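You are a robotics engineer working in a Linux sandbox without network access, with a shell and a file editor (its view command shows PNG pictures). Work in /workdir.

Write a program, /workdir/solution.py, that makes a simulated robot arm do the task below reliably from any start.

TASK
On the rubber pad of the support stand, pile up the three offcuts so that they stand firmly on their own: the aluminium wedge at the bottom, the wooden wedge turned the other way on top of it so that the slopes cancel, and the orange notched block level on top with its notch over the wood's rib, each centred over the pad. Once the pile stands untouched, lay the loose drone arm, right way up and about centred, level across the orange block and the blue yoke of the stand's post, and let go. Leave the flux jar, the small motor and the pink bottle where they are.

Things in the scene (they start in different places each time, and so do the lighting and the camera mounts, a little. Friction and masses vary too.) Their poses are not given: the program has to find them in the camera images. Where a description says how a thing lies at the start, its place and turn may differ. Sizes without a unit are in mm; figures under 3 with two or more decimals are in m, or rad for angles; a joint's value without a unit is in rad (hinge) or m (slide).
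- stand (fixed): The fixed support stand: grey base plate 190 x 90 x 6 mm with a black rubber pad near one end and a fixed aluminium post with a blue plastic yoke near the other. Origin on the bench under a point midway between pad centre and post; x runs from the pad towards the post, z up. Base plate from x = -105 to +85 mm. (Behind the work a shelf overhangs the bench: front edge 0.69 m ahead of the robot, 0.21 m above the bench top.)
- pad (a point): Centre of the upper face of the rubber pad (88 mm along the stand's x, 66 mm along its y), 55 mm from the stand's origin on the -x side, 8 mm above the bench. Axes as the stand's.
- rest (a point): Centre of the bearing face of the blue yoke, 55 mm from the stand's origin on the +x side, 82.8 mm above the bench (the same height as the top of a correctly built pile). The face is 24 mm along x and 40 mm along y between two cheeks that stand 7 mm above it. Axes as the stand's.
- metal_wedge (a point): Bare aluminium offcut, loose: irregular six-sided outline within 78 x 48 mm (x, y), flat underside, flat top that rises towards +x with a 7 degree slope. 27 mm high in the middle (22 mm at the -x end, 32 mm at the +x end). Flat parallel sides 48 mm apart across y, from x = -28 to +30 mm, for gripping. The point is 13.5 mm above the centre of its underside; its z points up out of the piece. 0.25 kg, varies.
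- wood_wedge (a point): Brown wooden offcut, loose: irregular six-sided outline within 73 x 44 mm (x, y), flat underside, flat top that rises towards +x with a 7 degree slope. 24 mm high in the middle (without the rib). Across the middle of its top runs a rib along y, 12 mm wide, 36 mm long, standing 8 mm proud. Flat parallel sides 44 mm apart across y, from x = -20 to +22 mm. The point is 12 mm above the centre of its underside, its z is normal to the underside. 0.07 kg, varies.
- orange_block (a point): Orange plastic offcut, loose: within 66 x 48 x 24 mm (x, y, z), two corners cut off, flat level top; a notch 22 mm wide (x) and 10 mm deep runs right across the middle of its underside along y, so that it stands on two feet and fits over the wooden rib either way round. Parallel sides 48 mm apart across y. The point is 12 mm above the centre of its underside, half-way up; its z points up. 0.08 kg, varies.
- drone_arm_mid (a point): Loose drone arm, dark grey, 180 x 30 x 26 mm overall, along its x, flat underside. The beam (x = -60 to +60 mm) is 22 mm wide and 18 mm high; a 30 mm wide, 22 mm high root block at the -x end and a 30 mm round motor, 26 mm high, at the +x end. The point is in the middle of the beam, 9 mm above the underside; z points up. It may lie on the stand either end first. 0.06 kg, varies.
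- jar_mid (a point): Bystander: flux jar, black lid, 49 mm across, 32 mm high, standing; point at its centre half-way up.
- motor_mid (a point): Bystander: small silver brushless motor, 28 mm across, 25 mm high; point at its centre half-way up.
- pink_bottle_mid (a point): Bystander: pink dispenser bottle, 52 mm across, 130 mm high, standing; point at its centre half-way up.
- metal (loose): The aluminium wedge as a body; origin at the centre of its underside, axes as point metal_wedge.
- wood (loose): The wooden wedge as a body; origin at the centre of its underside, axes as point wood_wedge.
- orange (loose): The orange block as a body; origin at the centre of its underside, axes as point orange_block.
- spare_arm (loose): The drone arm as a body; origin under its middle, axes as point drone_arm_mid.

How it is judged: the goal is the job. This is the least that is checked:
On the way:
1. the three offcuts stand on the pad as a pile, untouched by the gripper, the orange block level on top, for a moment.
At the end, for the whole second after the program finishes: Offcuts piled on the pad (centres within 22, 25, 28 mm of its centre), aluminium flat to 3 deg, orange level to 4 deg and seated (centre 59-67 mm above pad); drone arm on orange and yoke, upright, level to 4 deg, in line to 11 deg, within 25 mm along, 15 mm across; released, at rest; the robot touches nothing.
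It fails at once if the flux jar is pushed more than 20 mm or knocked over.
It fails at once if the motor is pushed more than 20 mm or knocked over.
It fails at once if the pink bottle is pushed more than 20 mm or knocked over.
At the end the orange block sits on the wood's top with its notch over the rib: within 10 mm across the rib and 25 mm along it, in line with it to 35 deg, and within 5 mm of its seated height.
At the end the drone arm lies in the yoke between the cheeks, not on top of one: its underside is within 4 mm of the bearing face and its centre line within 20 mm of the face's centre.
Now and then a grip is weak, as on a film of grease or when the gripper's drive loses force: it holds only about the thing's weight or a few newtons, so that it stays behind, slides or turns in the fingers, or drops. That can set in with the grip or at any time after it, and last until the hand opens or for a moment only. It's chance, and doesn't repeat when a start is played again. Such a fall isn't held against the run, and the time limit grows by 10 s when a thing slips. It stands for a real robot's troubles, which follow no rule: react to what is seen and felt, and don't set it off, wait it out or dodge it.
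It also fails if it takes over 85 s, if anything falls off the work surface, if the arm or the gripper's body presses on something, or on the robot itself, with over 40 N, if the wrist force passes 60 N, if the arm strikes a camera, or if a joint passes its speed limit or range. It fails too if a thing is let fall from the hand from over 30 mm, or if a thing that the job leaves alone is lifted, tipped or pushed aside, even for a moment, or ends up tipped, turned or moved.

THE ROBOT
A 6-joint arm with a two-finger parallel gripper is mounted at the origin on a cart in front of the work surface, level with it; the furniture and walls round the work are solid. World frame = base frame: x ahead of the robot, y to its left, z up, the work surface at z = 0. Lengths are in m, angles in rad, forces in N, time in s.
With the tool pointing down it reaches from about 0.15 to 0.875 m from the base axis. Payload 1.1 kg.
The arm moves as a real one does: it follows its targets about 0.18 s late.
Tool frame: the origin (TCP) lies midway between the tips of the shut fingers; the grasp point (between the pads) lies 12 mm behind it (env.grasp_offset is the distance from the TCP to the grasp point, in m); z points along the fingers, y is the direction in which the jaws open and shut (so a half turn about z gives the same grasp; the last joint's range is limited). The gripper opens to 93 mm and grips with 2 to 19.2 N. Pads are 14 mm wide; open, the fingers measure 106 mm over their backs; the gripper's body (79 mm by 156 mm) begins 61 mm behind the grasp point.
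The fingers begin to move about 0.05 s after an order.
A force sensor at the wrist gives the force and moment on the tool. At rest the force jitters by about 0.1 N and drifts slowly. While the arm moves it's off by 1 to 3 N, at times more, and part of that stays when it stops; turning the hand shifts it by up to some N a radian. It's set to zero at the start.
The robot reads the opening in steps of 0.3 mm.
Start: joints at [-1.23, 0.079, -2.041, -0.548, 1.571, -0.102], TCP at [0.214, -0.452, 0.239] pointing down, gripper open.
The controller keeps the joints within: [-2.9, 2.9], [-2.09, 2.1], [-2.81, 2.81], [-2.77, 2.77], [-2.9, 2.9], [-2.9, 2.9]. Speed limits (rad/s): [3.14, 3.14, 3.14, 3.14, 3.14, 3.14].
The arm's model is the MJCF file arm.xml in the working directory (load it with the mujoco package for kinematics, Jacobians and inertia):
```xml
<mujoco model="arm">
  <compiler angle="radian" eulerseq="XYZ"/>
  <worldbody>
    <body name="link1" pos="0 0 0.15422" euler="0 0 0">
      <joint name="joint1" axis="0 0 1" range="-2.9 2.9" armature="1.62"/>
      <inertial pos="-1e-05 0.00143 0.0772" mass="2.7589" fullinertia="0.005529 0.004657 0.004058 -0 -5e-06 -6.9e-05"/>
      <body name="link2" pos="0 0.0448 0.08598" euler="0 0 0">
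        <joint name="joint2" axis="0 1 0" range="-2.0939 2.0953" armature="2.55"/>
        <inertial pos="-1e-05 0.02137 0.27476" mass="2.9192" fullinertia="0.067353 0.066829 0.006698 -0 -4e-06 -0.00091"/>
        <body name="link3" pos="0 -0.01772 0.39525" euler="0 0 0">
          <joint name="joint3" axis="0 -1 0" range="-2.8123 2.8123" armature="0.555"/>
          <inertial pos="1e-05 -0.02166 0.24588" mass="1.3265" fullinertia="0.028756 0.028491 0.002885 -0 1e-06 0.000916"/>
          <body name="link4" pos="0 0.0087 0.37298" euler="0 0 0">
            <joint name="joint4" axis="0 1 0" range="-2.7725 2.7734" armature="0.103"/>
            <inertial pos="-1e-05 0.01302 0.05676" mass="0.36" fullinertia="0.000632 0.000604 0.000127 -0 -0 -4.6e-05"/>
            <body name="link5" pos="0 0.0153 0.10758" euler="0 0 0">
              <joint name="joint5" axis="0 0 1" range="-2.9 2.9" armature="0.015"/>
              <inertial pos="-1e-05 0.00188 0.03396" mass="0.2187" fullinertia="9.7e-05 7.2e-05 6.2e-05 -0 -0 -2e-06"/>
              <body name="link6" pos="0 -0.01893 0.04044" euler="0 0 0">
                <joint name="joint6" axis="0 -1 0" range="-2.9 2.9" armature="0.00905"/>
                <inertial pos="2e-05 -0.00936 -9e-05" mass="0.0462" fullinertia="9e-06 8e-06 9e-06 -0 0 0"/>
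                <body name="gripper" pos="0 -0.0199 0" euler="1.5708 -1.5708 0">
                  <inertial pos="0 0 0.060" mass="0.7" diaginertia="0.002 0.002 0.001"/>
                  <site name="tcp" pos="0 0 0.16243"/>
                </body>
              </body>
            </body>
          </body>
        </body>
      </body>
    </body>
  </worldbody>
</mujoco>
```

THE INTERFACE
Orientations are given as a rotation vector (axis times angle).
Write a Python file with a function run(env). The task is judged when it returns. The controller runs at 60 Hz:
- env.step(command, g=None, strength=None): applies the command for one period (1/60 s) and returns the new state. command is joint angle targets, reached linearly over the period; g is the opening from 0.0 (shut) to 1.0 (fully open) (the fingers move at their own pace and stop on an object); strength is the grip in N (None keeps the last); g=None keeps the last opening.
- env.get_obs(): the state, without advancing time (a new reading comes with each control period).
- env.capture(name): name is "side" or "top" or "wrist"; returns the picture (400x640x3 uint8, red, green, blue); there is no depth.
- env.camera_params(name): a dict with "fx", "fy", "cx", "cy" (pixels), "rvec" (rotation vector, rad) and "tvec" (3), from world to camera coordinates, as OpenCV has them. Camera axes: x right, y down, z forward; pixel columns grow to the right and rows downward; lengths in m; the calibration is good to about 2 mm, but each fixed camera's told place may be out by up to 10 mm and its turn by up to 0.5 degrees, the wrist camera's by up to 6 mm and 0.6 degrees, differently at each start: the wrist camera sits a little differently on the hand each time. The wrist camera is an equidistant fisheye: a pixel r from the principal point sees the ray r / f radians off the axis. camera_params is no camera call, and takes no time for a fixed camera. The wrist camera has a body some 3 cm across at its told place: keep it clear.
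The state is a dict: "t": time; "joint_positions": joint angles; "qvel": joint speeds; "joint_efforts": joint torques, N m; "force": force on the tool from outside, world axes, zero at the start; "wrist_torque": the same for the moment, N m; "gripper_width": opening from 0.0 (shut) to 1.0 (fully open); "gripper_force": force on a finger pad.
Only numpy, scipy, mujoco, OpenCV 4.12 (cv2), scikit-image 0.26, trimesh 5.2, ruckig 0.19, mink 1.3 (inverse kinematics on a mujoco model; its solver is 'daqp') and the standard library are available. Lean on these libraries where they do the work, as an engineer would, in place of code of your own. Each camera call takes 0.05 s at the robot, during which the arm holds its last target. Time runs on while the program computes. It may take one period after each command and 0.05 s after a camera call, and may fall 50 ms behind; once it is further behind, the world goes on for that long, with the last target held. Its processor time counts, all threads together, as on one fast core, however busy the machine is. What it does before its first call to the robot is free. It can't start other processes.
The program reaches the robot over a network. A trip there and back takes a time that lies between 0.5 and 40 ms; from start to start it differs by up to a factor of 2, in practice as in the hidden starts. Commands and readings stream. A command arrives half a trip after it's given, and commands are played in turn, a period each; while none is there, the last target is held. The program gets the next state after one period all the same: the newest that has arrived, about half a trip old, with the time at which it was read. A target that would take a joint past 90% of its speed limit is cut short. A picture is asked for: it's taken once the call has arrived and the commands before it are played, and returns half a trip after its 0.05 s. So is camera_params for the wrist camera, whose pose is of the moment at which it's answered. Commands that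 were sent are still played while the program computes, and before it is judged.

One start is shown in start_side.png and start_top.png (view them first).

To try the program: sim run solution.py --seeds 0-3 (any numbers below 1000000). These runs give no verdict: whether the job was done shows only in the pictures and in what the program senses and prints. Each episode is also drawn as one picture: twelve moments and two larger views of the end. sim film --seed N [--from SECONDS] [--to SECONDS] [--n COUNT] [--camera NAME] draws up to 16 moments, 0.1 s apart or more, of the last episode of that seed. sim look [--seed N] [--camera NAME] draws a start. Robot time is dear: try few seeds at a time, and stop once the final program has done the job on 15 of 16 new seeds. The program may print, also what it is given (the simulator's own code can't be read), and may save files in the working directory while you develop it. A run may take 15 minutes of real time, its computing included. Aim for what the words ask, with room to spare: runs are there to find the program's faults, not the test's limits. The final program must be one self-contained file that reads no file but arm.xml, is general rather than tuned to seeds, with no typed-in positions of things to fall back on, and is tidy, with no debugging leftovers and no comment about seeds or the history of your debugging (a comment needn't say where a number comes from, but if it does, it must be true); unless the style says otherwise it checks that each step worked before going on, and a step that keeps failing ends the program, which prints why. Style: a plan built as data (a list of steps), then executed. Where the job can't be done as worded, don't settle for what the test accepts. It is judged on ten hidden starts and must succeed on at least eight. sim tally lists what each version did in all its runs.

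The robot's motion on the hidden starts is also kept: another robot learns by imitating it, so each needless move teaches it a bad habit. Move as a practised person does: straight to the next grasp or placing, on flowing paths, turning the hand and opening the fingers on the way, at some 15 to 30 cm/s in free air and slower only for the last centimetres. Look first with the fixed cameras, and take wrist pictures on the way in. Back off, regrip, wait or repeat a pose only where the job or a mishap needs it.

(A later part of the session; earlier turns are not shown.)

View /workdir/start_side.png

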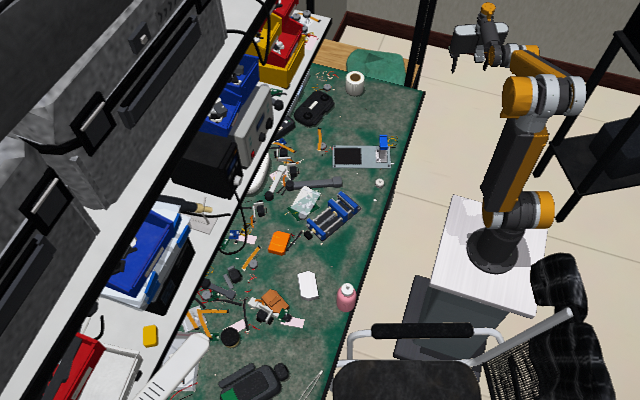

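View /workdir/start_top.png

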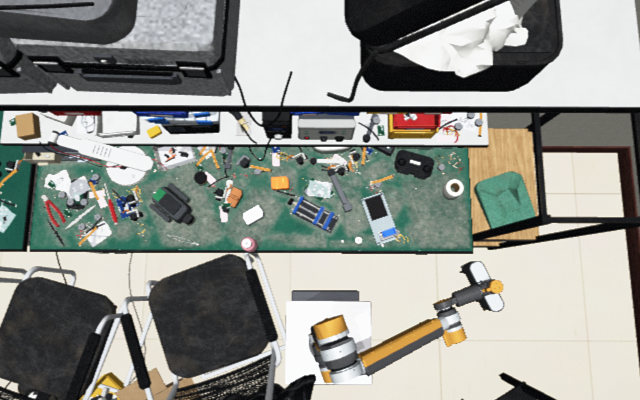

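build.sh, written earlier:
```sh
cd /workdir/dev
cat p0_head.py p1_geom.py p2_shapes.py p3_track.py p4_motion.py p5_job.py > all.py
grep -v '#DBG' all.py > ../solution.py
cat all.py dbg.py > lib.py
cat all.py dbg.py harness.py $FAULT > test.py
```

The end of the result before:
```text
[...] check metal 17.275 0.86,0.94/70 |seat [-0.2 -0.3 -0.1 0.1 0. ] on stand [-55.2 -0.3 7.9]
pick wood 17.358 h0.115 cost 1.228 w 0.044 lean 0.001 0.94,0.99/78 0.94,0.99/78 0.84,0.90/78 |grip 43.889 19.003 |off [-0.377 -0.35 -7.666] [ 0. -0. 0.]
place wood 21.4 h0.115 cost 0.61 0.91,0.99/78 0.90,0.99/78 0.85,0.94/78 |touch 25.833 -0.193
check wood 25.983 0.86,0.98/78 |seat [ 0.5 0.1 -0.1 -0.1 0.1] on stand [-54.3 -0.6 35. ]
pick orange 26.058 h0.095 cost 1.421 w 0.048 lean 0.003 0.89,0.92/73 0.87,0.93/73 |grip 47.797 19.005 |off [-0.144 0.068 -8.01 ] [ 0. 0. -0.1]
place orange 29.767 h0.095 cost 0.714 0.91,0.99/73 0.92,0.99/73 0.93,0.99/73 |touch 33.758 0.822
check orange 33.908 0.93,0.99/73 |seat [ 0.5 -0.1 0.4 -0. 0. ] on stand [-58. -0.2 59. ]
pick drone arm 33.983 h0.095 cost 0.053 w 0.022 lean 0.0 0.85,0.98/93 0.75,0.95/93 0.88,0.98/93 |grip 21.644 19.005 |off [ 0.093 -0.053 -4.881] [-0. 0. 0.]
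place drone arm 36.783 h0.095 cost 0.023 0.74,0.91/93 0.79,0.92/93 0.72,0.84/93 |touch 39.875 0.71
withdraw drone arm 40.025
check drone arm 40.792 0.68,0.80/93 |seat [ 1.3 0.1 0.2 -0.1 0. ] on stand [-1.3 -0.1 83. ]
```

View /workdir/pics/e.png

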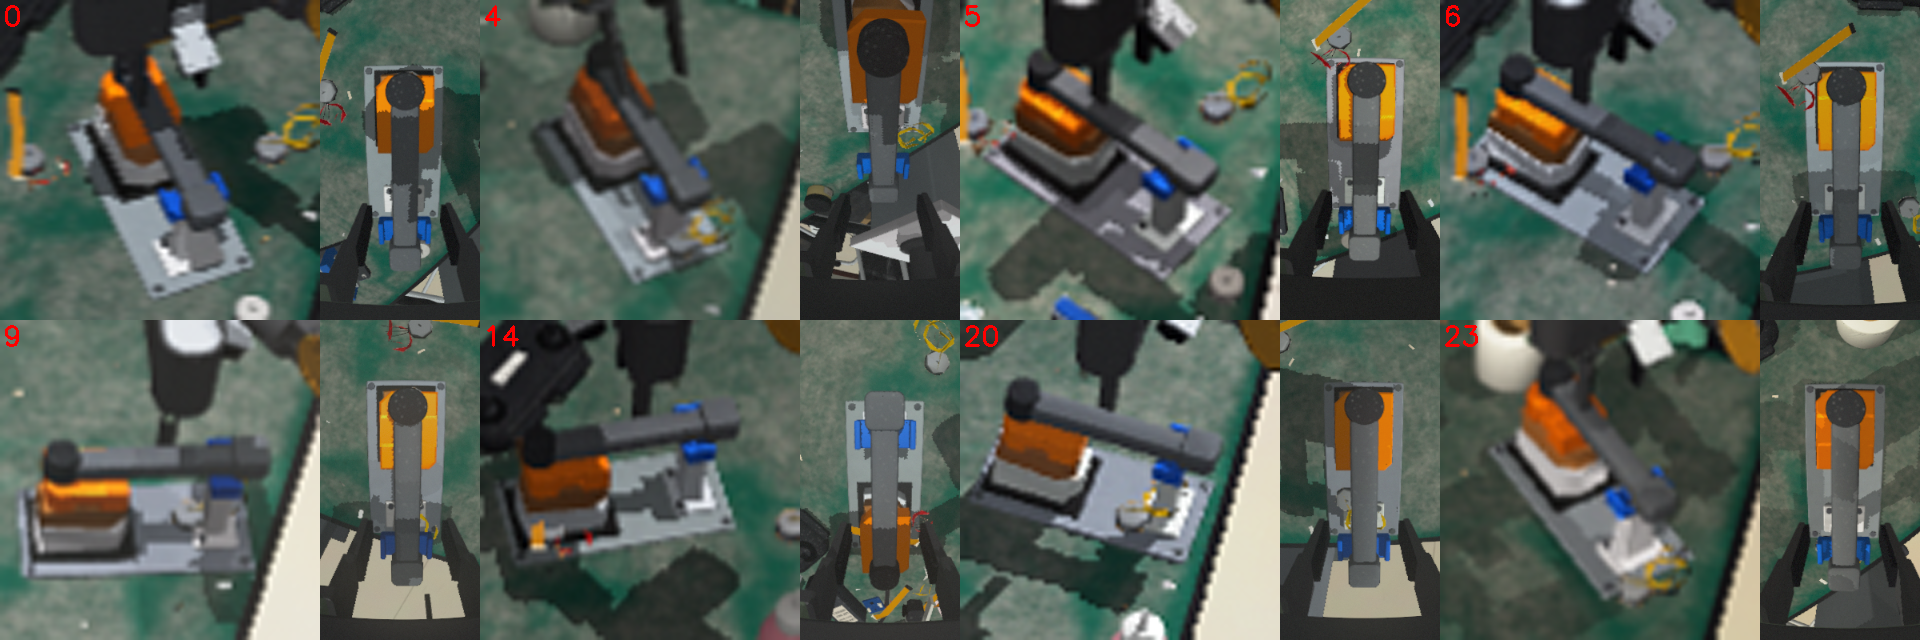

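```bash
cd /workdir; python dev/show.py 23 'range(2,11)' | sed -n '1,48p'; python dev/trace.py 23 6 4.8 8.2
cat > dev/a7.py <<'E'
import sys;sys.path.insert(0,'dev')
from show import *
for s in (0,4,5,6,9,14,20,23):
    d=load(s);st=pickle.load(open(f'data/start_{s}.pkl','rb'));line=''
    for n in ('wood','metal'):
        T=[r[3].pose for r in d['recs'] if r[2]==n and r[0].held!=n and r[3].pose[2,3]<.004][-1];line+=' | '+n
        for cam in ('top','side'):
            c=Camera(st[cam][1]);k=3;u=np.round(c.project(apply(inverse(c.pose),T[:3,3]))).astype(int)-32
            im=cv2.resize(st[cam][0][u[1]:u[1]+64,u[0]:u[0]+64],None,fx=k,fy=k,interpolation=cv2.INTER_CUBIC);c.focal=c.focal*k;c.centre=(c.centre-u+.5)*k-.5
            tr=Tracker(c,np.eye(4));tr.cov[:11,:11]*=1e-4;tr.guess(n,T);v=View(im,c.pose,np.zeros((2,3)),1.)
            h=[]
            for w in BOTH_WAYS:
                T0=best_of(tr.search(v,n,[T@w],.027))[0];h.append(tr.settle_fit(v,n,T0,ROUGH))
            line+='  %s %.2f %+.1f'%(cam,h[0].quality,h[0].hits-h[1].hits)
    print(s,line)
E
python dev/a7.py
```

View /workdir/pics/o.png

```text
survey bench 0.0
  look 0.308 [ 0.214 -0.451  0.238]
    finger q0.71 n148 s0 d[ 0. -0. -0.] r[-0.  0. -0.] v0
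    stand q0.84 n173 s0 d[-2.   1.5  0. ] r[-0.  -0.1 -3.3] v0
pick metal 0.308
  path 0.095 cost 8.416 w 0.048 lean 0.8
  look 2.2 [ 0.385 -0.083  0.173]
    stand q0.89 n153 s0 d[ 0.5  0.2 -0. ] r[-0.   0.   0.1] v1
    drone  q0.85 n128 s22 d[-1.4  4.6 -0.1] r[-0.   0.  -1.7] v1
  look 3.033 [0.474 0.114 0.138]
  look 3.558 [0.527 0.23  0.117]
    bottle q0.65 n38 s0 d[2.7 7.6 0. ] r[ 0.  -0.  12.3] v2
    orange q0.81 n95 s9 d[ 2.9 -6.1 -0.2] r[   0.1   -0.  -176.5] v2
  look 3.917 [0.561 0.304 0.097]
    metal q0.49 n104 s1 d[-1.5 -3.2 -0.1] r[ -0.   -0.  177.9] v3
    bottle q0.71 n54 s0 d[ 2.2 -0.8  0.1] r[ 0.  -0.   6.3] v3
    orange q0.72 n95 s14 d[ 0.4 -0.1 -0.1] r[ 0.   0.1 -0.1] v3
  look 4.133 [0.576 0.338 0.072]
    metal q0.50 n107 s1 d[1.6 1.  0.3] r[ -0.2   0.1 178.7] v4
    bottle q0.66 n53 s0 d[-0.9  1.5 -0.1] r[ 0.  -0.   0.9] v4
    orange q0.70 n95 s18 d[ 0.1  0.  -0.3] r[ 0.1  0.1 -0.2] v4
  grip 47.797 18.975
  off [ 0.604 -0.875 -9.366] [ 0. -0.  0.]
place metal 4.917
  path 0.095 cost 1.784
  look 5.575 [0.581 0.336 0.067]
  SHIFTED metal 0.028 0.548
    metal q0.55 n107 s1 d[ 22.9   1.1 -11.2] r[ -3.3 -28.7  -2.6] v5
take_stock metal 5.975
park metal 5.975
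  path 0.0 cost 89.482
    bottle q0.74 n53 s0 d[-0.4  0.3  0.1] r[ 0.  -0.   0.8] v5
    orange q0.73 n95 s16 d[ 0.1 -0.4 -0. ] r[ 0.   0.1 -0.3] v5
  touch 8.008 2.673
take_stock metal 8.158
  look 8.242 [0.568 0.3   0.033]
    metal q0.02 n107 s1 d[-0.4 -0.1 -0. ] r[-0.  -0.  -0.2] v6
  look 9.0 [0.568 0.3   0.082]
    metal q0.59 n101 s0 d[-5.5 -7.6 -3. ] r[  -0.2   -0.2 -166.8] v7
  RELOCATED 0.592 [ 0.564  0.312 -0.   ] [-0.005  0.002  1.   ]
pick metal 9.0
  path 0.0 cost 2.651 w 0.048 lean 0.002
  look 11.842 [0.564 0.31  0.056]
    metal q0.91 n101 s34 d[ 2.2 -0.5 -0.1] r[-0.1 -0.  -1.1] v8
    bottle q0.65 n52 s0 d[-0.1 -1.2 -0. ] r[0.1 0.  0.2] v8
    wood q0.92 n72 s32 d[ 4.1 -6.2 -0.3] r[  -0.    -0.  -179.4] v8
    orange q0.83 n95 s25 d[-0.6  0.2  0.1] r[0.  0.  0.2] v8
  grip 47.797 19.002
4.80 [585.6 349.4   7.1] [585.3 349.5   8.3] F [-1.3 -0.3 -0.3] M [ 0.25  0.27 -0.03] w69.7 f0.0
4.90 [585.6 349.4   7.1] [585.4 349.4   7.7] F [-3.6 -2.2  0.9] M [ 0.12  0.36 -0.24] w49.6 f0.8
5.00 [585.6 349.4  10.3] [585.5 349.6   7.7] F [-3.4 -0.7  1.4] M [ 0.07  0.42 -0.21] w47.8 f19.0
5.10 [585.6 349.4  22.2] [585.5 349.6   7.7] F [-0.3 -0.4 -1.2] M [0.37 0.26 0.04] w47.8 f19.0
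5.20 [585.6 349.4  43.2] [584.6 349.2  10.8] F [-1.2  0.2 -4.5] M [ 0.52  0.55 -0.03] w47.8 f19.0
5.30 [584.2 344.1  64.1] [584.7 349.3  24.3] F [-1.4 -0.7 -3.1] M [ 0.5   0.51 -0.01] w47.8 f19.0
5.40 [579.2 324.1  79.6] [584.8 348.4  44.4] F [-0.7 -0.3 -2.4] M [0.51 0.45 0.04] w47.8 f19.0
5.50 [573.3 297.   88.1] [582.4 339.6  63.2] F [-0.8  1.2 -2.1] M [0.49 0.43 0.05] w47.8 f19.0
5.67 [569.5 276.7  91.5] [576.4 307.9  84.2] F [-2.  -0.3 -2.1] M [ 0.39  0.4  -0.01] w47.8 f19.0
5.78 [568.9 273.6  91.9] [572.9 292.5  88.2] F [-2.1 -0.7 -2. ] M [ 0.38  0.44 -0.04] w47.8 f19.0
5.88 [568.9 273.6  91.9] [570.8 280.6  90.8] F [-1.5 -1.8 -2. ] M [ 0.34  0.41 -0.06] w47.8 f19.0
5.97 [568.9 273.6  91.9] [569.8 276.1  91.6] F [-1.7 -0.5 -2.3] M [ 0.37  0.42 -0.03] w47.8 f19.0
6.08 [568.8 276.5  88.9] [569.1 274.8  91.4] F [-1.4 -0.5 -2.5] M [ 0.39  0.42 -0.02] w47.8 f19.0
6.17 [568.6 279.1  86.2] [569.  274.7  91.3] F [-1.4 -0.9 -2.1] M [ 0.37  0.4  -0.02] w47.8 f19.0
6.28 [568.4 281.9  83.3] [569.2 275.8  89.9] F [-1.5 -0.4 -2.2] M [ 0.38  0.4  -0.02] w47.8 f19.0
6.38 [568.2 284.8  80.3] [569.  278.3  87. ] F [-0.5 -1.1 -2.8] M [ 0.43  0.42 -0.01] w47.8 f19.0
6.47 [568.1 286.2  78.8] [568.7 281.1  83.6] F [-1.3 -0.3 -2.8] M [ 0.48  0.45 -0.01] w47.8 f19.0
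6.58 [568.  287.6  77.4] [568.2 283.6  80.7] F [-1.4 -0.8 -2.3] M [ 0.53  0.47 -0.  ] w47.8 f19.0
6.67 [567.9 289.1  75.8] [568.1 285.2  78.9] F [-1.4 -0.7 -1.9] M [ 0.55  0.48 -0.01] w47.8 f19.0
6.78 [567.7 291.7  72.8] [567.9 286.7  77.1] F [-1.1 -0.7 -2.1] M [ 0.6   0.49 -0.01] w47.8 f19.0
6.88 [567.6 293.8  70. ] [567.7 288.6  75. ] F [-1.6  0.  -2.4] M [ 0.62  0.5  -0.  ] w47.8 f19.0
6.97 [567.5 295.7  67.3] [567.4 290.8  72. ] F [-1.3 -0.5 -2.8] M [ 0.67  0.51 -0.01] w47.8 f19.0
7.08 [567.3 298.2  62.7] [567.1 293.   69.1] F [-1.4 -0.4 -2.3] M [ 0.69  0.53 -0.01] w47.8 f19.0
7.17 [567.2 300.1  54. ] [567.1 295.3  66.1] F [-1.2 -0.4 -2.4] M [ 0.69  0.52 -0.02] w47.8 f19.0
7.28 [567.2 300.1  47.4] [567.2 298.1  60.9] F [-1.  -0.4 -2.5] M [0.71 0.52 0.01] w47.8 f19.0
7.38 [567.2 300.1  42.5] [567.2 299.3  53.9] F [-1.3 -0.3 -2.7] M [0.73 0.53 0.  ] w47.8 f19.0
7.47 [567.2 300.1  38.9] [567.  299.5  47.3] F [-0.8  0.  -2.9] M [ 0.73  0.53 -0.01] w47.8 f19.0
7.58 [567.2 300.1  36.2] [567.  299.7  42.4] F [-1.  -0.6 -3. ] M [0.72 0.53 0.  ] w47.8 f19.0
7.67 [567.2 300.1  34.2] [567.1 299.8  39. ] F [-1.  -0.5 -2.2] M [ 0.71  0.54 -0.01] w47.8 f19.0
7.78 [567.2 300.1  32.8] [567.2 300.   36.4] F [-1.3 -0.5 -2.9] M [ 0.72  0.53 -0.  ] w47.8 f19.0
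7.88 [567.2 300.1  31.7] [567.2 300.1  34.4] F [-1.8 -0.5 -2.5] M [ 0.72  0.53 -0.01] w47.8 f19.0
7.97 [567.2 300.1  30.9] [567.4 300.1  33.4] F [-2.5 -1.5 -0.4] M [ 0.39  0.44 -0.2 ] w47.8 f19.0
8.07 [567.2 300.1  33.6] [567.6 300.2  33.1] F [-3.2 -2.8  2.1] M [ 0.05  0.32 -0.37] w47.8 f19.0

0  | wood  top 0.84 +0.7  side 0.83 +13.7 | metal  top 0.75 +8.1  side 0.74 +14.8
4  | wood  top 0.78 +8.9  side 0.77 +14.0 | metal  top 0.61 -4.4  side 0.75 +9.7
5  | wood  top 0.85 +21.9  side 0.67 +15.5 | metal  top 0.68 +3.4  side 0.76 +10.1
6  | wood  top 0.49 +0.3  side 0.56 +19.7 | metal  top 0.72 -0.6  side 0.71 +12.5
9  | wood  top 0.64 -0.5  side 0.61 +1.2 | metal  top 0.78 +8.4  side 0.73 +13.2
14  | wood  top 0.72 +2.8  side 0.72 -2.5 | metal  top 0.79 -6.4  side 0.63 +12.5
20  | wood  top 0.73 +11.9  side 0.65 +14.1 | metal  top 0.61 +3.2  side 0.72 +20.0
23  | wood  top 0.91 +14.5  side 0.89 +24.6 | metal  top 0.19 +4.7  side 0.40 +0.8
```

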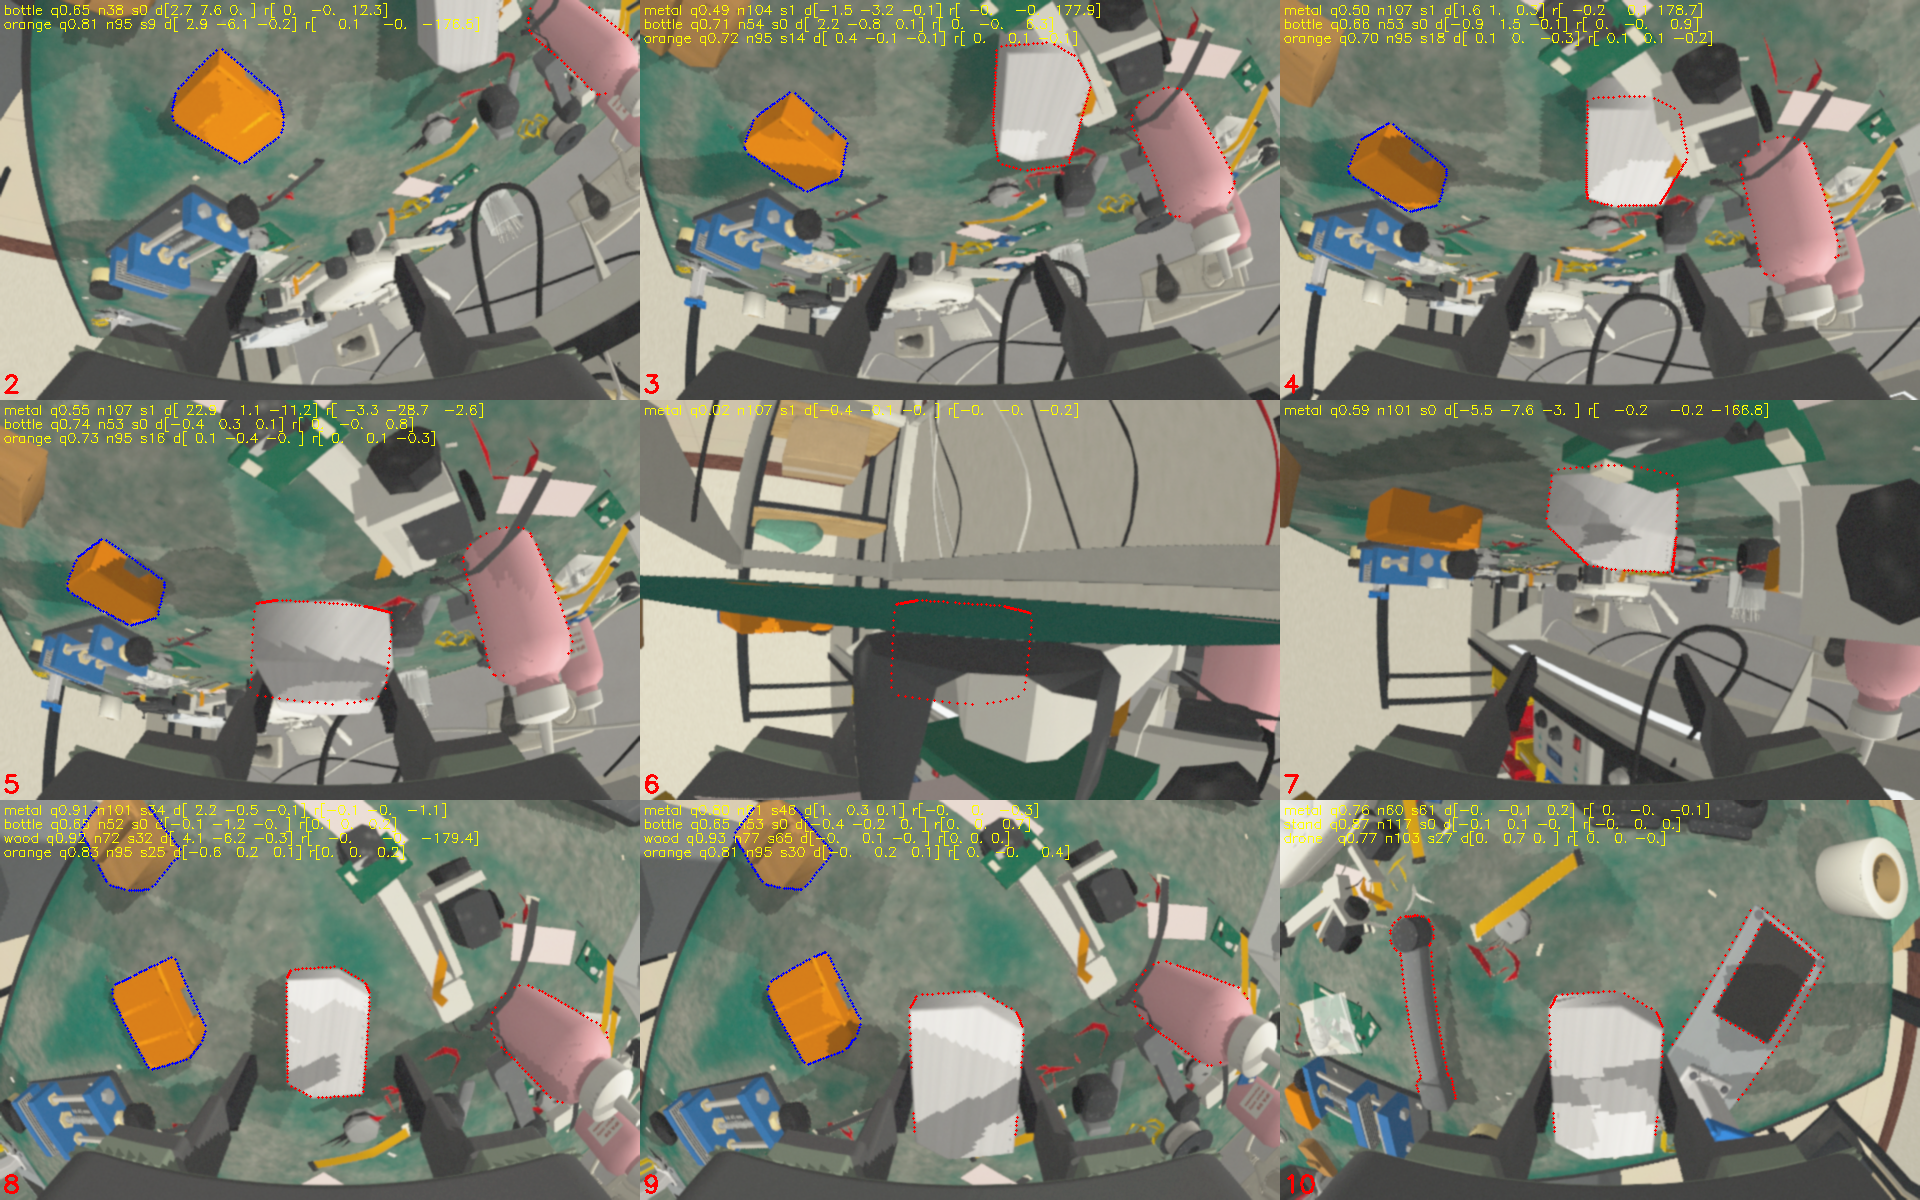

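```bash
cd /workdir; PYTHONPATH=dev python - <<'E'
from ed import *
ed('p5_job','cost = ends * (2.2 + 4 * ramp','cost = ends * (1.8 + 3 * ramp','cost + 6 * abs(tilt)','cost + 4 * abs(tilt) + 12 * tilt ** 2',
'''    def parking(self, name, T):
        """Poses on the nearest clear patch of bench: upright, or on its side if it is upside down now."""''',
'''    def parking(self, name, T, levelling=1.0):
        """Poses on the nearest clear patch of bench: upright, or on its side if it is upside down now.

        With `levelling` under 1 it is turned only part of the way, and tips flat when released.
        """''','rot(swing(up, Z)) @ T[:3, :3], spot)','rot(levelling * swing(up, Z)) @ T[:3, :3], spot)',
'''            if robot.force[2] - unloaded > 1.5 or robot.target[2, 3] < path.goal[2] - 0.012:
''','''            due = robot.hand[2, 3] - path.goal[2] < 0.003 and not self.weakened
            if robot.force[2] - unloaded > (1.5 if due else 5) or robot.target[2, 3] < path.goal[2] - 0.012:
''','unloaded = np.median(list(robot.forces)[-8:], 0)[2]','unloaded = max(np.median(list(robot.forces)[-8:], 0)[2], -3.5)',
'''        while robot.hand[2, 3] - path.goal[2] > -overrun:''','''        while robot.hand[2, 3] - path.goal[2] > -overrun or not path.done or not robot.still:''',
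'''            robot.step(pose(-0.006 * PERIOD * Z) @ robot.target if path.done else path.advance(0.7 if self.weakened else 1))
''','''            creep = pose(-0.006 * PERIOD * Z * (overrun > 0))
            robot.step(creep @ robot.target if path.done else path.advance(0.7 if self.weakened else 1))
''',
'''            tracker.confirm(view, tracker.held, self.weakened)
''','''            before = apply(self.poses[tracker.held], CORNERS[tracker.held]).mean(0), self.poses[tracker.held][:3, 2]
            tracker.confirm(view, tracker.held, self.weakened)
''')
between('p5_job','    def touch_down','    def release(self, name):','''    def touch_down(self, path, overrun):
        """Lower the held thing until it bears, or `overrun` past the goal; returns the height above the goal."""
        robot = self.robot
        unloaded = max(np.median(robot.forces, 0)[2], -3.5)
        while not path.done or robot.target[2, 3] > path.goal[2] - overrun:
            robot.step(pose(-0.006 * PERIOD * Z) @ robot.target if path.done else path.advance(0.7 if self.weakened else 1))
            due = robot.hand[2, 3] - path.goal[2] < 0.003 and not self.weakened
            if robot.force[2] - unloaded > (1.5 if due else 5):
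                robot.step(pose(((robot.hand - robot.target)[2, 3] + 0.3 * MM) * Z) @ robot.target)
                break
            unloaded += 0.03 * (robot.force[2] - unloaded)
            self.feel()
        else:
            robot.hold_until(lambda: robot.hand[2, 3] < path.goal[2] + 0.002 or robot.force[2] - unloaded > 5, 0.6)
        return robot.hand[2, 3] - path.goal[2]

''')
between('p5_job','        if tracker.held:\n            before','        for name in names:','''        if tracker.held:
            before = self.poses[tracker.held]
            tracker.confirm(view, tracker.held, self.weakened)
            change = self.poses[tracker.held] - before
            self.weakened |= np.linalg.norm(change[:3, 2]) > 0.1 or abs(change[:3, 3] @ before[:3, 2]) > 0.004
''')
between('p5_job','        back = self.weakened','        self.carry(name, lambda: seats','''        choices = [self.scene.parking(name, T, levelling) for levelling in (1, 0.7, 0.35, 0)]
        if self.weakened and np.linalg.norm((T - self.taken_from)[:2, 3]) < 0.08:
            choices.insert(0, [self.taken_from @ way for way in BOTH_WAYS])
        seats, least = None, np.inf
        for choice in choices:
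            cost = self.scene.release(name, self.robot.target, inverse(self.poses[name]), choice).cost
            if cost < least:
                seats, least = choice, cost
            if least < IMPOSSIBLE:
                break
''')
between('p5_job','    def find_again','    def take_stock','''    def find_again(self, name):
        """Look for a stray thing from where the hand is, then from above it, then with the fixed cameras."""
        robot, tracker, T = self.robot, self.tracker, self.poses[name]
        if self.empty_grasps[name] < 2:
            lying = apply(T, CORNERS[name])[:, 2].min() < 0.006
            if lying and tracker.quality[name] and tracker.confirm(self.look(), name) and tracker.quality[name] > 0.4:
                return
            others = self.scene.seats(name)[:1] + [self.taken_from]
            likely = [T] + [other for other in others if np.linalg.norm((other - T)[:2, 3]) < 0.05]
            if tracker.relocate(self.look(), name, likely, hastily=True):
                return
            above = to_waypoint(robot.target) * (1, 1, 1, 0, 0, 0, 1)
            above[0], above[2] = min(above[0], CRUISE_REACH), max(above[2], 0.11)
            self.move(from_waypoint(above), self.rise_needed(name, self.home))
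            if tracker.relocate(self.look(), name, likely):
                return
        if self.empty_grasps.pop(name, 0) or name not in self.handled:
            self.misses.append(T[:3, 3])
        self.handled.discard(name)
        self.move(self.home, self.rise_needed(name, self.home))
        overview = Overview(self.env)
        for place in self.misses + [self.poses[other][:3, 3] for other in LOOSE if other not in self.strays]:
            overview.rule_out(place - self.scene.offset[:3, 3])
        tracker.guess(name, self.scene.offset @ overview.find(name))

''')
ed('p5_job','0.005 if firm else -0.001 if self.weakened else 0.008','0.007 if firm or not self.weakened else 0.0005',
'self.taken_from = None','self.taken_from = np.eye(4)',
'        self.misses = []','        self.handled = set()  # things that have been gripped since the fixed cameras last placed them\n        self.empty_grasps = Counter()\n        self.misses = []',
'''            robot.jaws = self.width + 0.022
            self.strays.add(name)''','''            self.empty_grasps[name] += (robot.opening < 0.015) * (1 if name in self.handled else 2)
            robot.jaws = self.width + 0.022
            self.strays.add(name)''','''        self.tracker.held = name
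''','''        self.tracker.held = name
        self.handled.add(name)
''','rise_needed(self, name, goal)','rise_needed(self, goal)','rise_needed(name, ','rise_needed(',
'''            self.tracker.guess(name, self.scene.offset @ T)
''','''            self.tracker.guess(name, self.scene.offset @ T)
        evidence = sum(facing(shot, "wood", found["wood"]) for shot in overview.shots)
        self.poses["wood"] = self.poses["wood"] @ BOTH_WAYS[int(evidence < 0)]
        self.tracker.sureness["wood"] = min(abs(evidence), 15)
''','''                self.glance("stand", *scene.placed[-1:])
                goals''','''                self.glance("stand", *scene.placed[-1:])
                self.mind_grip(path)
                goals''','''            if firm and self.weakened and path.left > 0.1:
                self.robot.halt()
                raise Mishap(f"the grip on the {self.tracker.held} went weak")
''','''            if firm:
                self.mind_grip(path)

    def mind_grip(self, path):
        if self.weakened and path.left > 0.1:
            self.robot.halt()
            raise Mishap(f"the grip on the {self.tracker.held} went weak")
''')
ed('p4_motion','self.state["force"]], 30)','self.state["force"]], 8)')
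ed('p2_shapes','        shots = [(env','        self.shots = shots = [(env',
'"white": ramp(light, 0.2, 0.45) * neutral * on_bench','"white": ramp(light, 0.2, 0.45) * (neutral - 2 * pale_green) * on_bench',
'    on_bench =','    pale_green = cv2.erode(ramp(red, -0.02, -0.05) * (g > 170), np.ones((2, 2), np.uint8))\n    on_bench =')
ed('p3_track','def relocate(self, view, name, likely):','def relocate(self, view, name, likely, hastily=False):',
'''on whichever face it lies."""''','''on whichever face it lies.

        Done `hastily`, it tries only upright poses and takes only a clear match.
        """''','if max(fit.quality for fit, _ in fits) < 0.75:','if not hastily and max(fit.quality for fit, _ in fits) < 0.8:',
'if fit.quality > 0.38 and fit.hits > 25:','if fit.quality > (0.75 if hastily else 0.38) and fit.hits > (45 if hastily else 25):',
'if fit.quality > 0.33 and fit.hits > 20:','if fit.quality > (0.25 if name in ("wood", "orange") else 0.33) and fit.hits > 20:',
'def best_of','''def facing(shot, name, T, zoom=3, half=32):
    """Evidence from a fixed picture that a wedge points the way T does rather than the opposite way."""
    image, camera = shot[0], copy(shot[1])
    middle = np.round(camera.project(apply(inverse(camera.pose), T[:3, 3])))
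    patch = cv2.getRectSubPix(image, (2 * half + 1,) * 2, tuple(middle))
    camera.focal, camera.centre = camera.focal * zoom, (camera.centre - middle + half + 0.5) * zoom - 0.5
    view = View(cv2.resize(patch, None, fx=zoom, fy=zoom, interpolation=cv2.INTER_CUBIC), camera.pose, np.zeros((2, 3)), 1.0)
    tracker = Tracker(camera, np.eye(4))
    tracker.cov *= 1e-4
    tracker.guess(name, T)
    same, turned = (tracker.settle_fit(view, name, best_of(tracker.search(view, name, [T @ way], 0.027))[0], ROUGH)
                    for way in BOTH_WAYS)
    return same.hits - turned.hits


def best_of''')
ed('p0_head','from itertools','from copy import copy\nfrom itertools')
E
sh dev/build.sh; sim run dev/grab.py --seeds 24-79 > dev/log.txt; python - <<'E'
import re,os
t=open('dev/log.txt').read()
for s,f in re.findall(r'seed (\d+):.*?(data/tmp_\d+.pkl)',t,re.S): os.rename(f,f'data/start_{s}.pkl')
E
cat > dev/t_det.py <<'E'
import pickle,time,sys;sys.path.insert(0,'dev')
from lib import *
from ortho import ortho
class Env:
    def __init__(s,d):s.d=d
    def capture(s,n):return s.d[n][0]
    def camera_params(s,n):return s.d[n][1]
ims=[];S=[]
for s in range(80):
    d=pickle.load(open(f'data/start_{s}.pkl','rb'));o=Overview(Env(d));im=ortho(*d['top'],res=.0016,x0=.32,y1=.53);row=[]
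    for n in o.LOOKS:
        T=o.find(n);sc=o.scores.max(0);sc[np.linalg.norm(BENCH-T[:3,3],axis=2)<(.12 if n=='drone arm' else .07)]=0;row.append((o.score,sc.max()))
        for p in SHAPES[n]:
            c=apply(T,p.corners[:len(p.corners)//2]);cv2.polylines(im,[np.int32(np.c_[.53-c[:,1],.75-c[:,0]]/.0016)],True,(255,0,0))
    cv2.putText(im,str(s),(3,25),0,.9,(255,255,0),2);ims.append(im);S.append(row)
S=np.array(S);m=1-S[...,1]/S[...,0];print(list(o.LOOKS));print(S[...,0].min(0),S[...,1].max(0),m.min(0),m.argmin(0))
sel=list(dict.fromkeys(np.r_[np.argsort(m,0)[:2].ravel(),np.argsort(S[...,0],0)[:4].ravel()]))[:18]
for s in sel:print(s,S[s].round(2).tolist().__repr__()[:0],*['%.2f/%.2f'%tuple(a) for a in S[s]])
cv2.imwrite('pics/o.png',np.vstack([np.hstack([ims[k] for k in sel[i:i+3]]) for i in range(0,len(sel)//3*3,3)])[...,::-1])
E
python dev/t_det.py
```

View /workdir/pics/o.png

```text
['stand', 'bottle', 'orange', 'wood', 'metal', 'drone arm']
[1.8580774  0.46877798 0.36056855 0.42111394 0.6907794  0.5429671 ] [1.3401749  0.06156169 0.20377694 0.32534137 0.73815614 0.38467422] [0.37951314 0.8927723  0.68105996 0.43393403 0.02099836 0.31855148] [15  8 40 75 29 73]
15  1.86/1.15 0.56/0.04 0.43/0.08 0.78/0.23 0.83/0.64 0.86/0.33
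8  2.56/1.17 0.55/0.06 0.57/0.18 0.88/0.19 0.92/0.63 0.84/0.34
40  2.25/1.21 0.60/0.06 0.38/0.12 0.88/0.24 0.91/0.67 0.87/0.37
75  2.29/1.03 0.63/0.06 0.49/0.11 0.42/0.24 0.92/0.70 0.87/0.37
29  2.37/1.14 0.58/0.04 0.73/0.09 0.87/0.23 0.73/0.72 0.85/0.38
73  2.63/1.05 0.57/0.04 0.71/0.09 0.88/0.26 0.69/0.55 0.54/0.37
77  2.27/1.34 0.61/0.05 0.77/0.09 0.88/0.27 0.92/0.71 0.78/0.36
31  2.25/1.14 0.59/0.06 0.50/0.13 0.87/0.24 0.92/0.61 0.90/0.37
5  2.29/1.12 0.64/0.05 0.64/0.20 0.86/0.22 0.92/0.67 0.74/0.36
39  2.38/1.21 0.62/0.03 0.65/0.04 0.51/0.25 0.92/0.66 0.72/0.33
58  2.33/1.14 0.55/0.05 0.71/0.11 0.85/0.25 0.76/0.71 0.83/0.34
3  2.25/1.16 0.59/0.04 0.57/0.09 0.88/0.24 0.92/0.71 0.61/0.35
79  2.29/1.19 0.47/0.05 0.69/0.07 0.78/0.24 0.91/0.69 0.73/0.32
34  2.36/0.99 0.54/0.04 0.36/0.05 0.75/0.20 0.92/0.69 0.82/0.36
64  2.12/1.16 0.60/0.04 0.60/0.16 0.62/0.27 0.92/0.67 0.77/0.34
71  2.24/1.01 0.50/0.04 0.63/0.07 0.87/0.19 0.94/0.70 0.61/0.29
12  2.16/1.10 0.67/0.04 0.64/0.13 0.68/0.27 0.93/0.70 0.90/0.33
32  2.20/0.97 0.52/0.03 0.61/0.05 0.86/0.29 0.92/0.57 0.83/0.32
```

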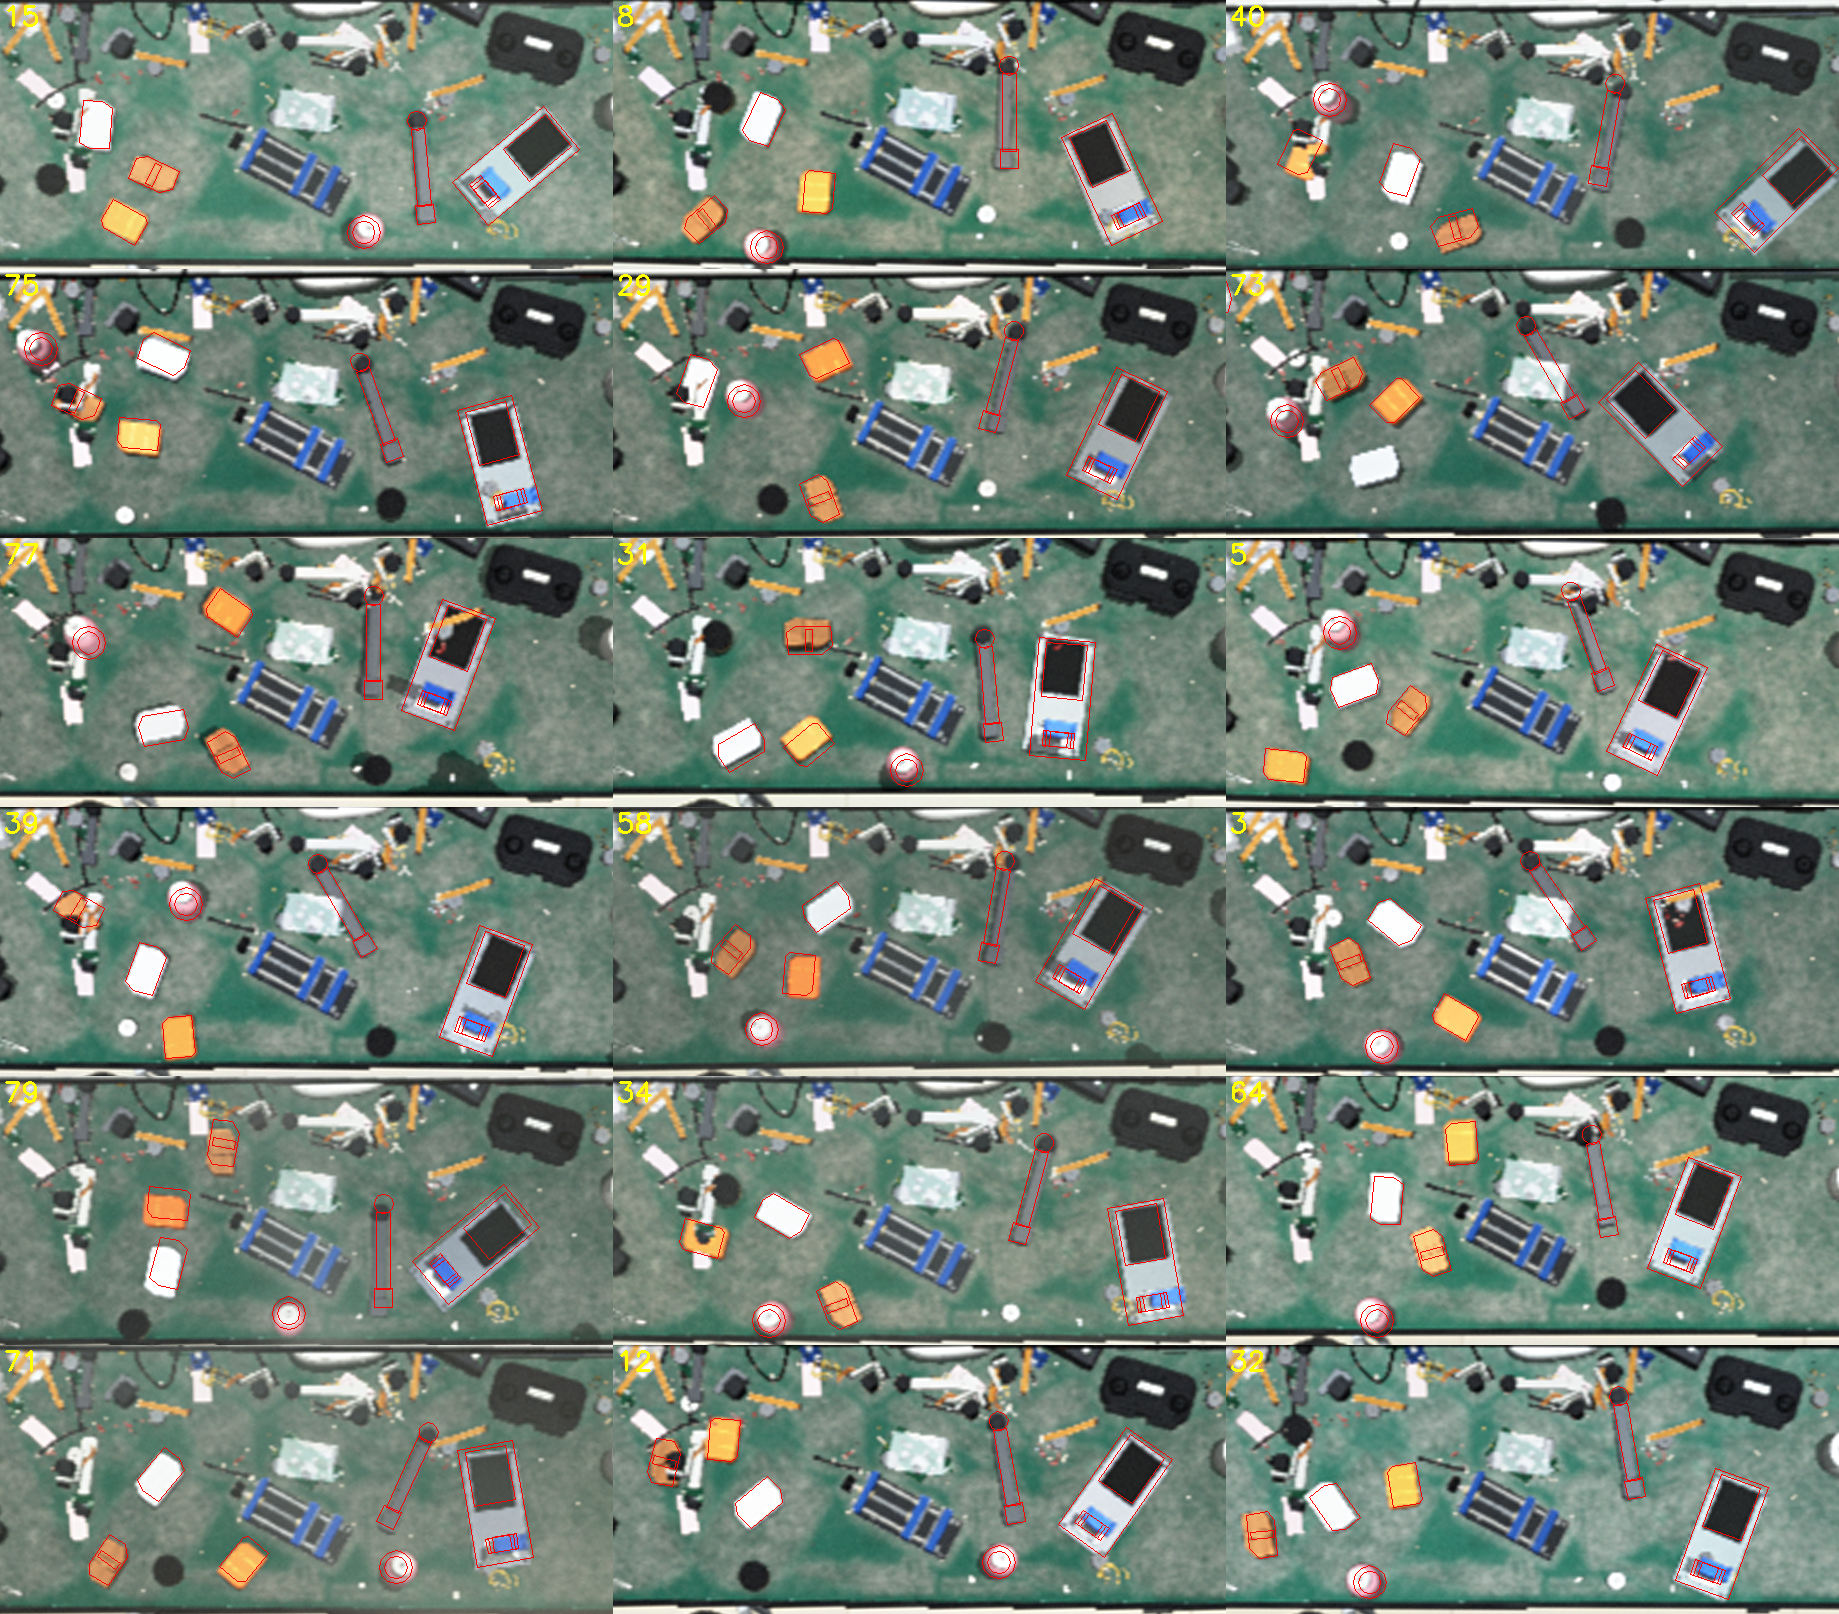

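```bash
cd /workdir; PYTHONPATH=dev python - <<'E'
from ed import *
ed('p2_shapes',':BENCH.shape[0], :BENCH.shape[1]]',':BENCH.shape[0], :BENCH.shape[1]] * WORK_AREA',
'[:, :, 0]\n\n\ndef spectrum','[:, :, 0]\nWORK_AREA = (BENCH[..., 0] < SHELF_FRONT - 0.01) & (BENCH[..., 1] < 0.53)\n\n\ndef spectrum',
'neutral = ramp(red, -0.06, -0.025) *','neutral = ramp(red + np.clip(blue, 0, 0.02), -0.065, -0.03) *',
'cv2.erode(ramp(red, -0.02, -0.05) *','cv2.erode(ramp(red + np.clip(blue, 0, 0.02), -0.045, -0.075) *')
E
sh dev/build.sh; python dev/t_det.py; sed -i 's/for s in range(24)/for s in range(80)/; s/range(3):$/range(2):/; s/rise_needed(n,/rise_needed(/' dev/t_plan.py; python dev/t_plan.py 1
```

```text
['stand', 'bottle', 'orange', 'wood', 'metal', 'drone arm']
[1.8580774  0.46877798 0.36056855 0.42111394 0.734398   0.54296714] [1.3401749  0.05827079 0.20377694 0.27112374 0.62255657 0.38467422] [0.37951314 0.90054244 0.683861   0.5127461  0.3201354  0.31855154] [15 31  5 75 52 73]
15  1.86/1.15 0.56/0.01 0.43/0.08 0.78/0.18 0.82/0.45 0.86/0.33
31  2.25/1.14 0.59/0.06 0.50/0.10 0.87/0.19 0.93/0.41 0.90/0.37
5  2.29/1.12 0.64/0.04 0.64/0.20 0.86/0.17 0.92/0.44 0.74/0.36
75  2.29/1.03 0.63/0.01 0.49/0.09 0.42/0.21 0.92/0.53 0.87/0.37
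52  2.31/1.28 0.65/0.02 0.76/0.08 0.87/0.21 0.92/0.62 0.88/0.38
73  2.63/1.05 0.57/0.01 0.71/0.09 0.88/0.21 0.93/0.52 0.54/0.37
77  2.27/1.34 0.61/0.01 0.77/0.08 0.88/0.27 0.92/0.50 0.78/0.36
51  2.22/1.14 0.60/0.05 0.60/0.11 0.87/0.20 0.92/0.50 0.87/0.36
8  2.56/1.17 0.55/0.02 0.57/0.18 0.88/0.15 0.93/0.48 0.84/0.27
39  2.38/1.21 0.62/0.01 0.65/0.04 0.51/0.19 0.92/0.50 0.72/0.32
23  2.40/1.27 0.67/0.02 0.76/0.07 0.87/0.23 0.83/0.56 0.84/0.26
3  2.25/1.16 0.59/0.04 0.57/0.07 0.88/0.20 0.92/0.48 0.61/0.35
79  2.29/1.19 0.47/0.01 0.69/0.05 0.78/0.19 0.91/0.50 0.73/0.32
34  2.36/0.99 0.54/0.02 0.36/0.05 0.75/0.16 0.92/0.51 0.82/0.36
29  2.37/1.14 0.58/0.01 0.73/0.07 0.87/0.20 0.73/0.49 0.85/0.38
64  2.12/1.16 0.60/0.01 0.60/0.16 0.62/0.21 0.92/0.39 0.77/0.34
71  2.24/1.01 0.50/0.01 0.63/0.05 0.87/0.15 0.94/0.42 0.61/0.29
40  2.25/1.21 0.60/0.01 0.38/0.08 0.88/0.19 0.91/0.56 0.87/0.37
2 1 pick metal [ 20.  41. 153.  26. 166.] cost 30.9 h0.10 T3.5 lean0.60 err0.00 [ 0.63  0.22  0.01  0.3  -0.52  0.    0.53]
6 1 pick wood [53. 45.  9. 37. 15.] cost 19.9 h0.10 T3.2 lean0.40 err0.00 [ 0.56  0.45  0.    0.2  -0.35  0.    0.53]
8 0 pick wood [160.  96.  17.  39.   7.] cost 2.5 h0.16 T3.4 lean0.20 err0.00 [ 0.4   0.38  0.   -0.15 -0.13  0.    2.27]
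29 0 pick wood [209.  96.  88.  21. 113.] cost 18.2 h0.10 T2.7 lean0.60 err0.00 [ 0.38  0.19  0.01 -0.55 -0.25  0.   -1.14]
29 1 place metal [50. 33. 25. 51. 21.] cost 1.9 h0.22 T4.6 lean0.20 err0.00 [ 0.53 -0.29  0.01  0.08  0.18 -0.   -0.44]
41 0 pick drone arm [243.   5.  31.   7. 118.] cost 20.6 h0.10 T2.3 lean0.40 err0.00 [ 0.59 -0.1   0.    0.03  0.2  -0.   -0.17]
41 0 place drone arm [243.   5.  52.   7.  38.] cost 0.9 h0.10 T2.7 lean0.20 err0.00 [ 0.5  -0.24  0.09 -0.1   0.17  0.    0.52]
41 1 pick drone arm [243.   5.  57.   8. 111.] cost 20.1 h0.10 T2.1 lean0.20 err0.00 [ 0.59 -0.1   0.    0.03  0.2  -0.   -0.17]
41 1 place drone arm [243.   5.  52.   8.  38.] cost 0.9 h0.10 T2.7 lean0.20 err0.00 [ 0.5  -0.24  0.09 -0.1   0.17  0.    0.52]
48 0 pick wood [14.  6. 12. 36. 44.] cost 13.6 h0.10 T3.4 lean0.20 err0.00 [ 0.58  0.31  0.    0.02  0.2  -0.   -0.09]
48 0 place wood [14.  7. 11. 43. 55.] cost 0.5 h0.10 T4.0 lean0.20 err0.00 [ 0.5  -0.35  0.04  0.05  0.06 -0.   -0.7 ]
51 1 pick wood [ 12.   4. 158.  36. 201.] cost 7.0 h0.10 T3.1 lean0.29 err0.00 [ 0.64  0.15  0.    0.   -0.    0.   -0.52]
51 1 place wood [ 12.   5. 156.  32. 194.] cost 0.8 h0.10 T3.7 lean0.29 err0.00 [ 0.51 -0.35  0.04 -0.06 -0.11  0.   -0.52]
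60 1 pick orange [ 48.   7. 137.  39. 237.] cost 3.6 h0.10 T2.8 lean0.21 err0.00 [ 0.64  0.13  0.    0.   -0.    0.   -1.95]
60 1 place orange [ 48.   7. 137.  66. 246.] cost 0.3 h0.10 T3.3 lean0.21 err0.00 [ 0.5  -0.29  0.06 -0.    0.    0.   -2.36]
64 1 pick orange [ 27.   6. 119.  33. 251.] cost 6.8 h0.10 T2.8 lean0.26 err0.00 [ 0.65  0.15  0.    0.   -0.    0.   -1.24]
64 1 place orange [ 27.   7. 119.  43. 237.] cost 1.5 h0.10 T3.4 lean0.26 err0.00 [ 0.56 -0.23  0.06  0.    0.   -0.   -0.35]
65 0 pick wood [ 34.   7. 180.  38. 220.] cost 6.9 h0.10 T2.9 lean0.20 err0.00 [ 0.63  0.15  0.    0.   -0.    0.   -1.83]
65 0 place wood [ 34.   7. 179.  32. 211.] cost 2.1 h0.10 T3.4 lean0.20 err0.00 [ 0.52 -0.29  0.04 -0.06 -0.11  0.   -0.52]
70 0 pick drone arm [251.   5. 362.  20. 404.] cost 5.9 h0.10 T2.7 lean0.20 err0.00 [ 0.59 -0.1   0.    0.05  0.19 -0.   -0.26]
70 0 place drone arm [251.   5. 362.  20. 408.] cost 1.2 h0.10 T2.8 lean0.20 err0.00 [ 0.46 -0.23  0.09 -0.13  0.15  0.    0.7 ]
70 1 pick drone arm [251.   5. 362.  19. 404.] cost 5.9 h0.10 T2.7 lean0.20 err0.00 [ 0.59 -0.1   0.    0.05  0.19 -0.   -0.26]
70 1 place drone arm [251.   5. 362.  19. 408.] cost 1.2 h0.10 T2.8 lean0.20 err0.00 [ 0.46 -0.23  0.09 -0.13  0.15  0.    0.7 ]
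lead shelf bottle others load T qd lean h cpu
[[0.011 0.004 0.009 0.007 0.007 1.535 0.517 0.    0.095 0.004]
 [0.016 0.011 0.022 0.02  0.022 1.865 0.571 0.    0.095 0.004]
 [0.125 0.061 0.056 0.039 0.106 3.23  0.79  0.003 0.095 0.008]
 [0.329 0.142 0.412 0.066 0.469 4.064 1.587 0.425 0.135 0.035]
 [0.415 0.229 0.534 0.134 0.579 4.585 2.335 0.811 0.215 0.178]] 0.053125
```

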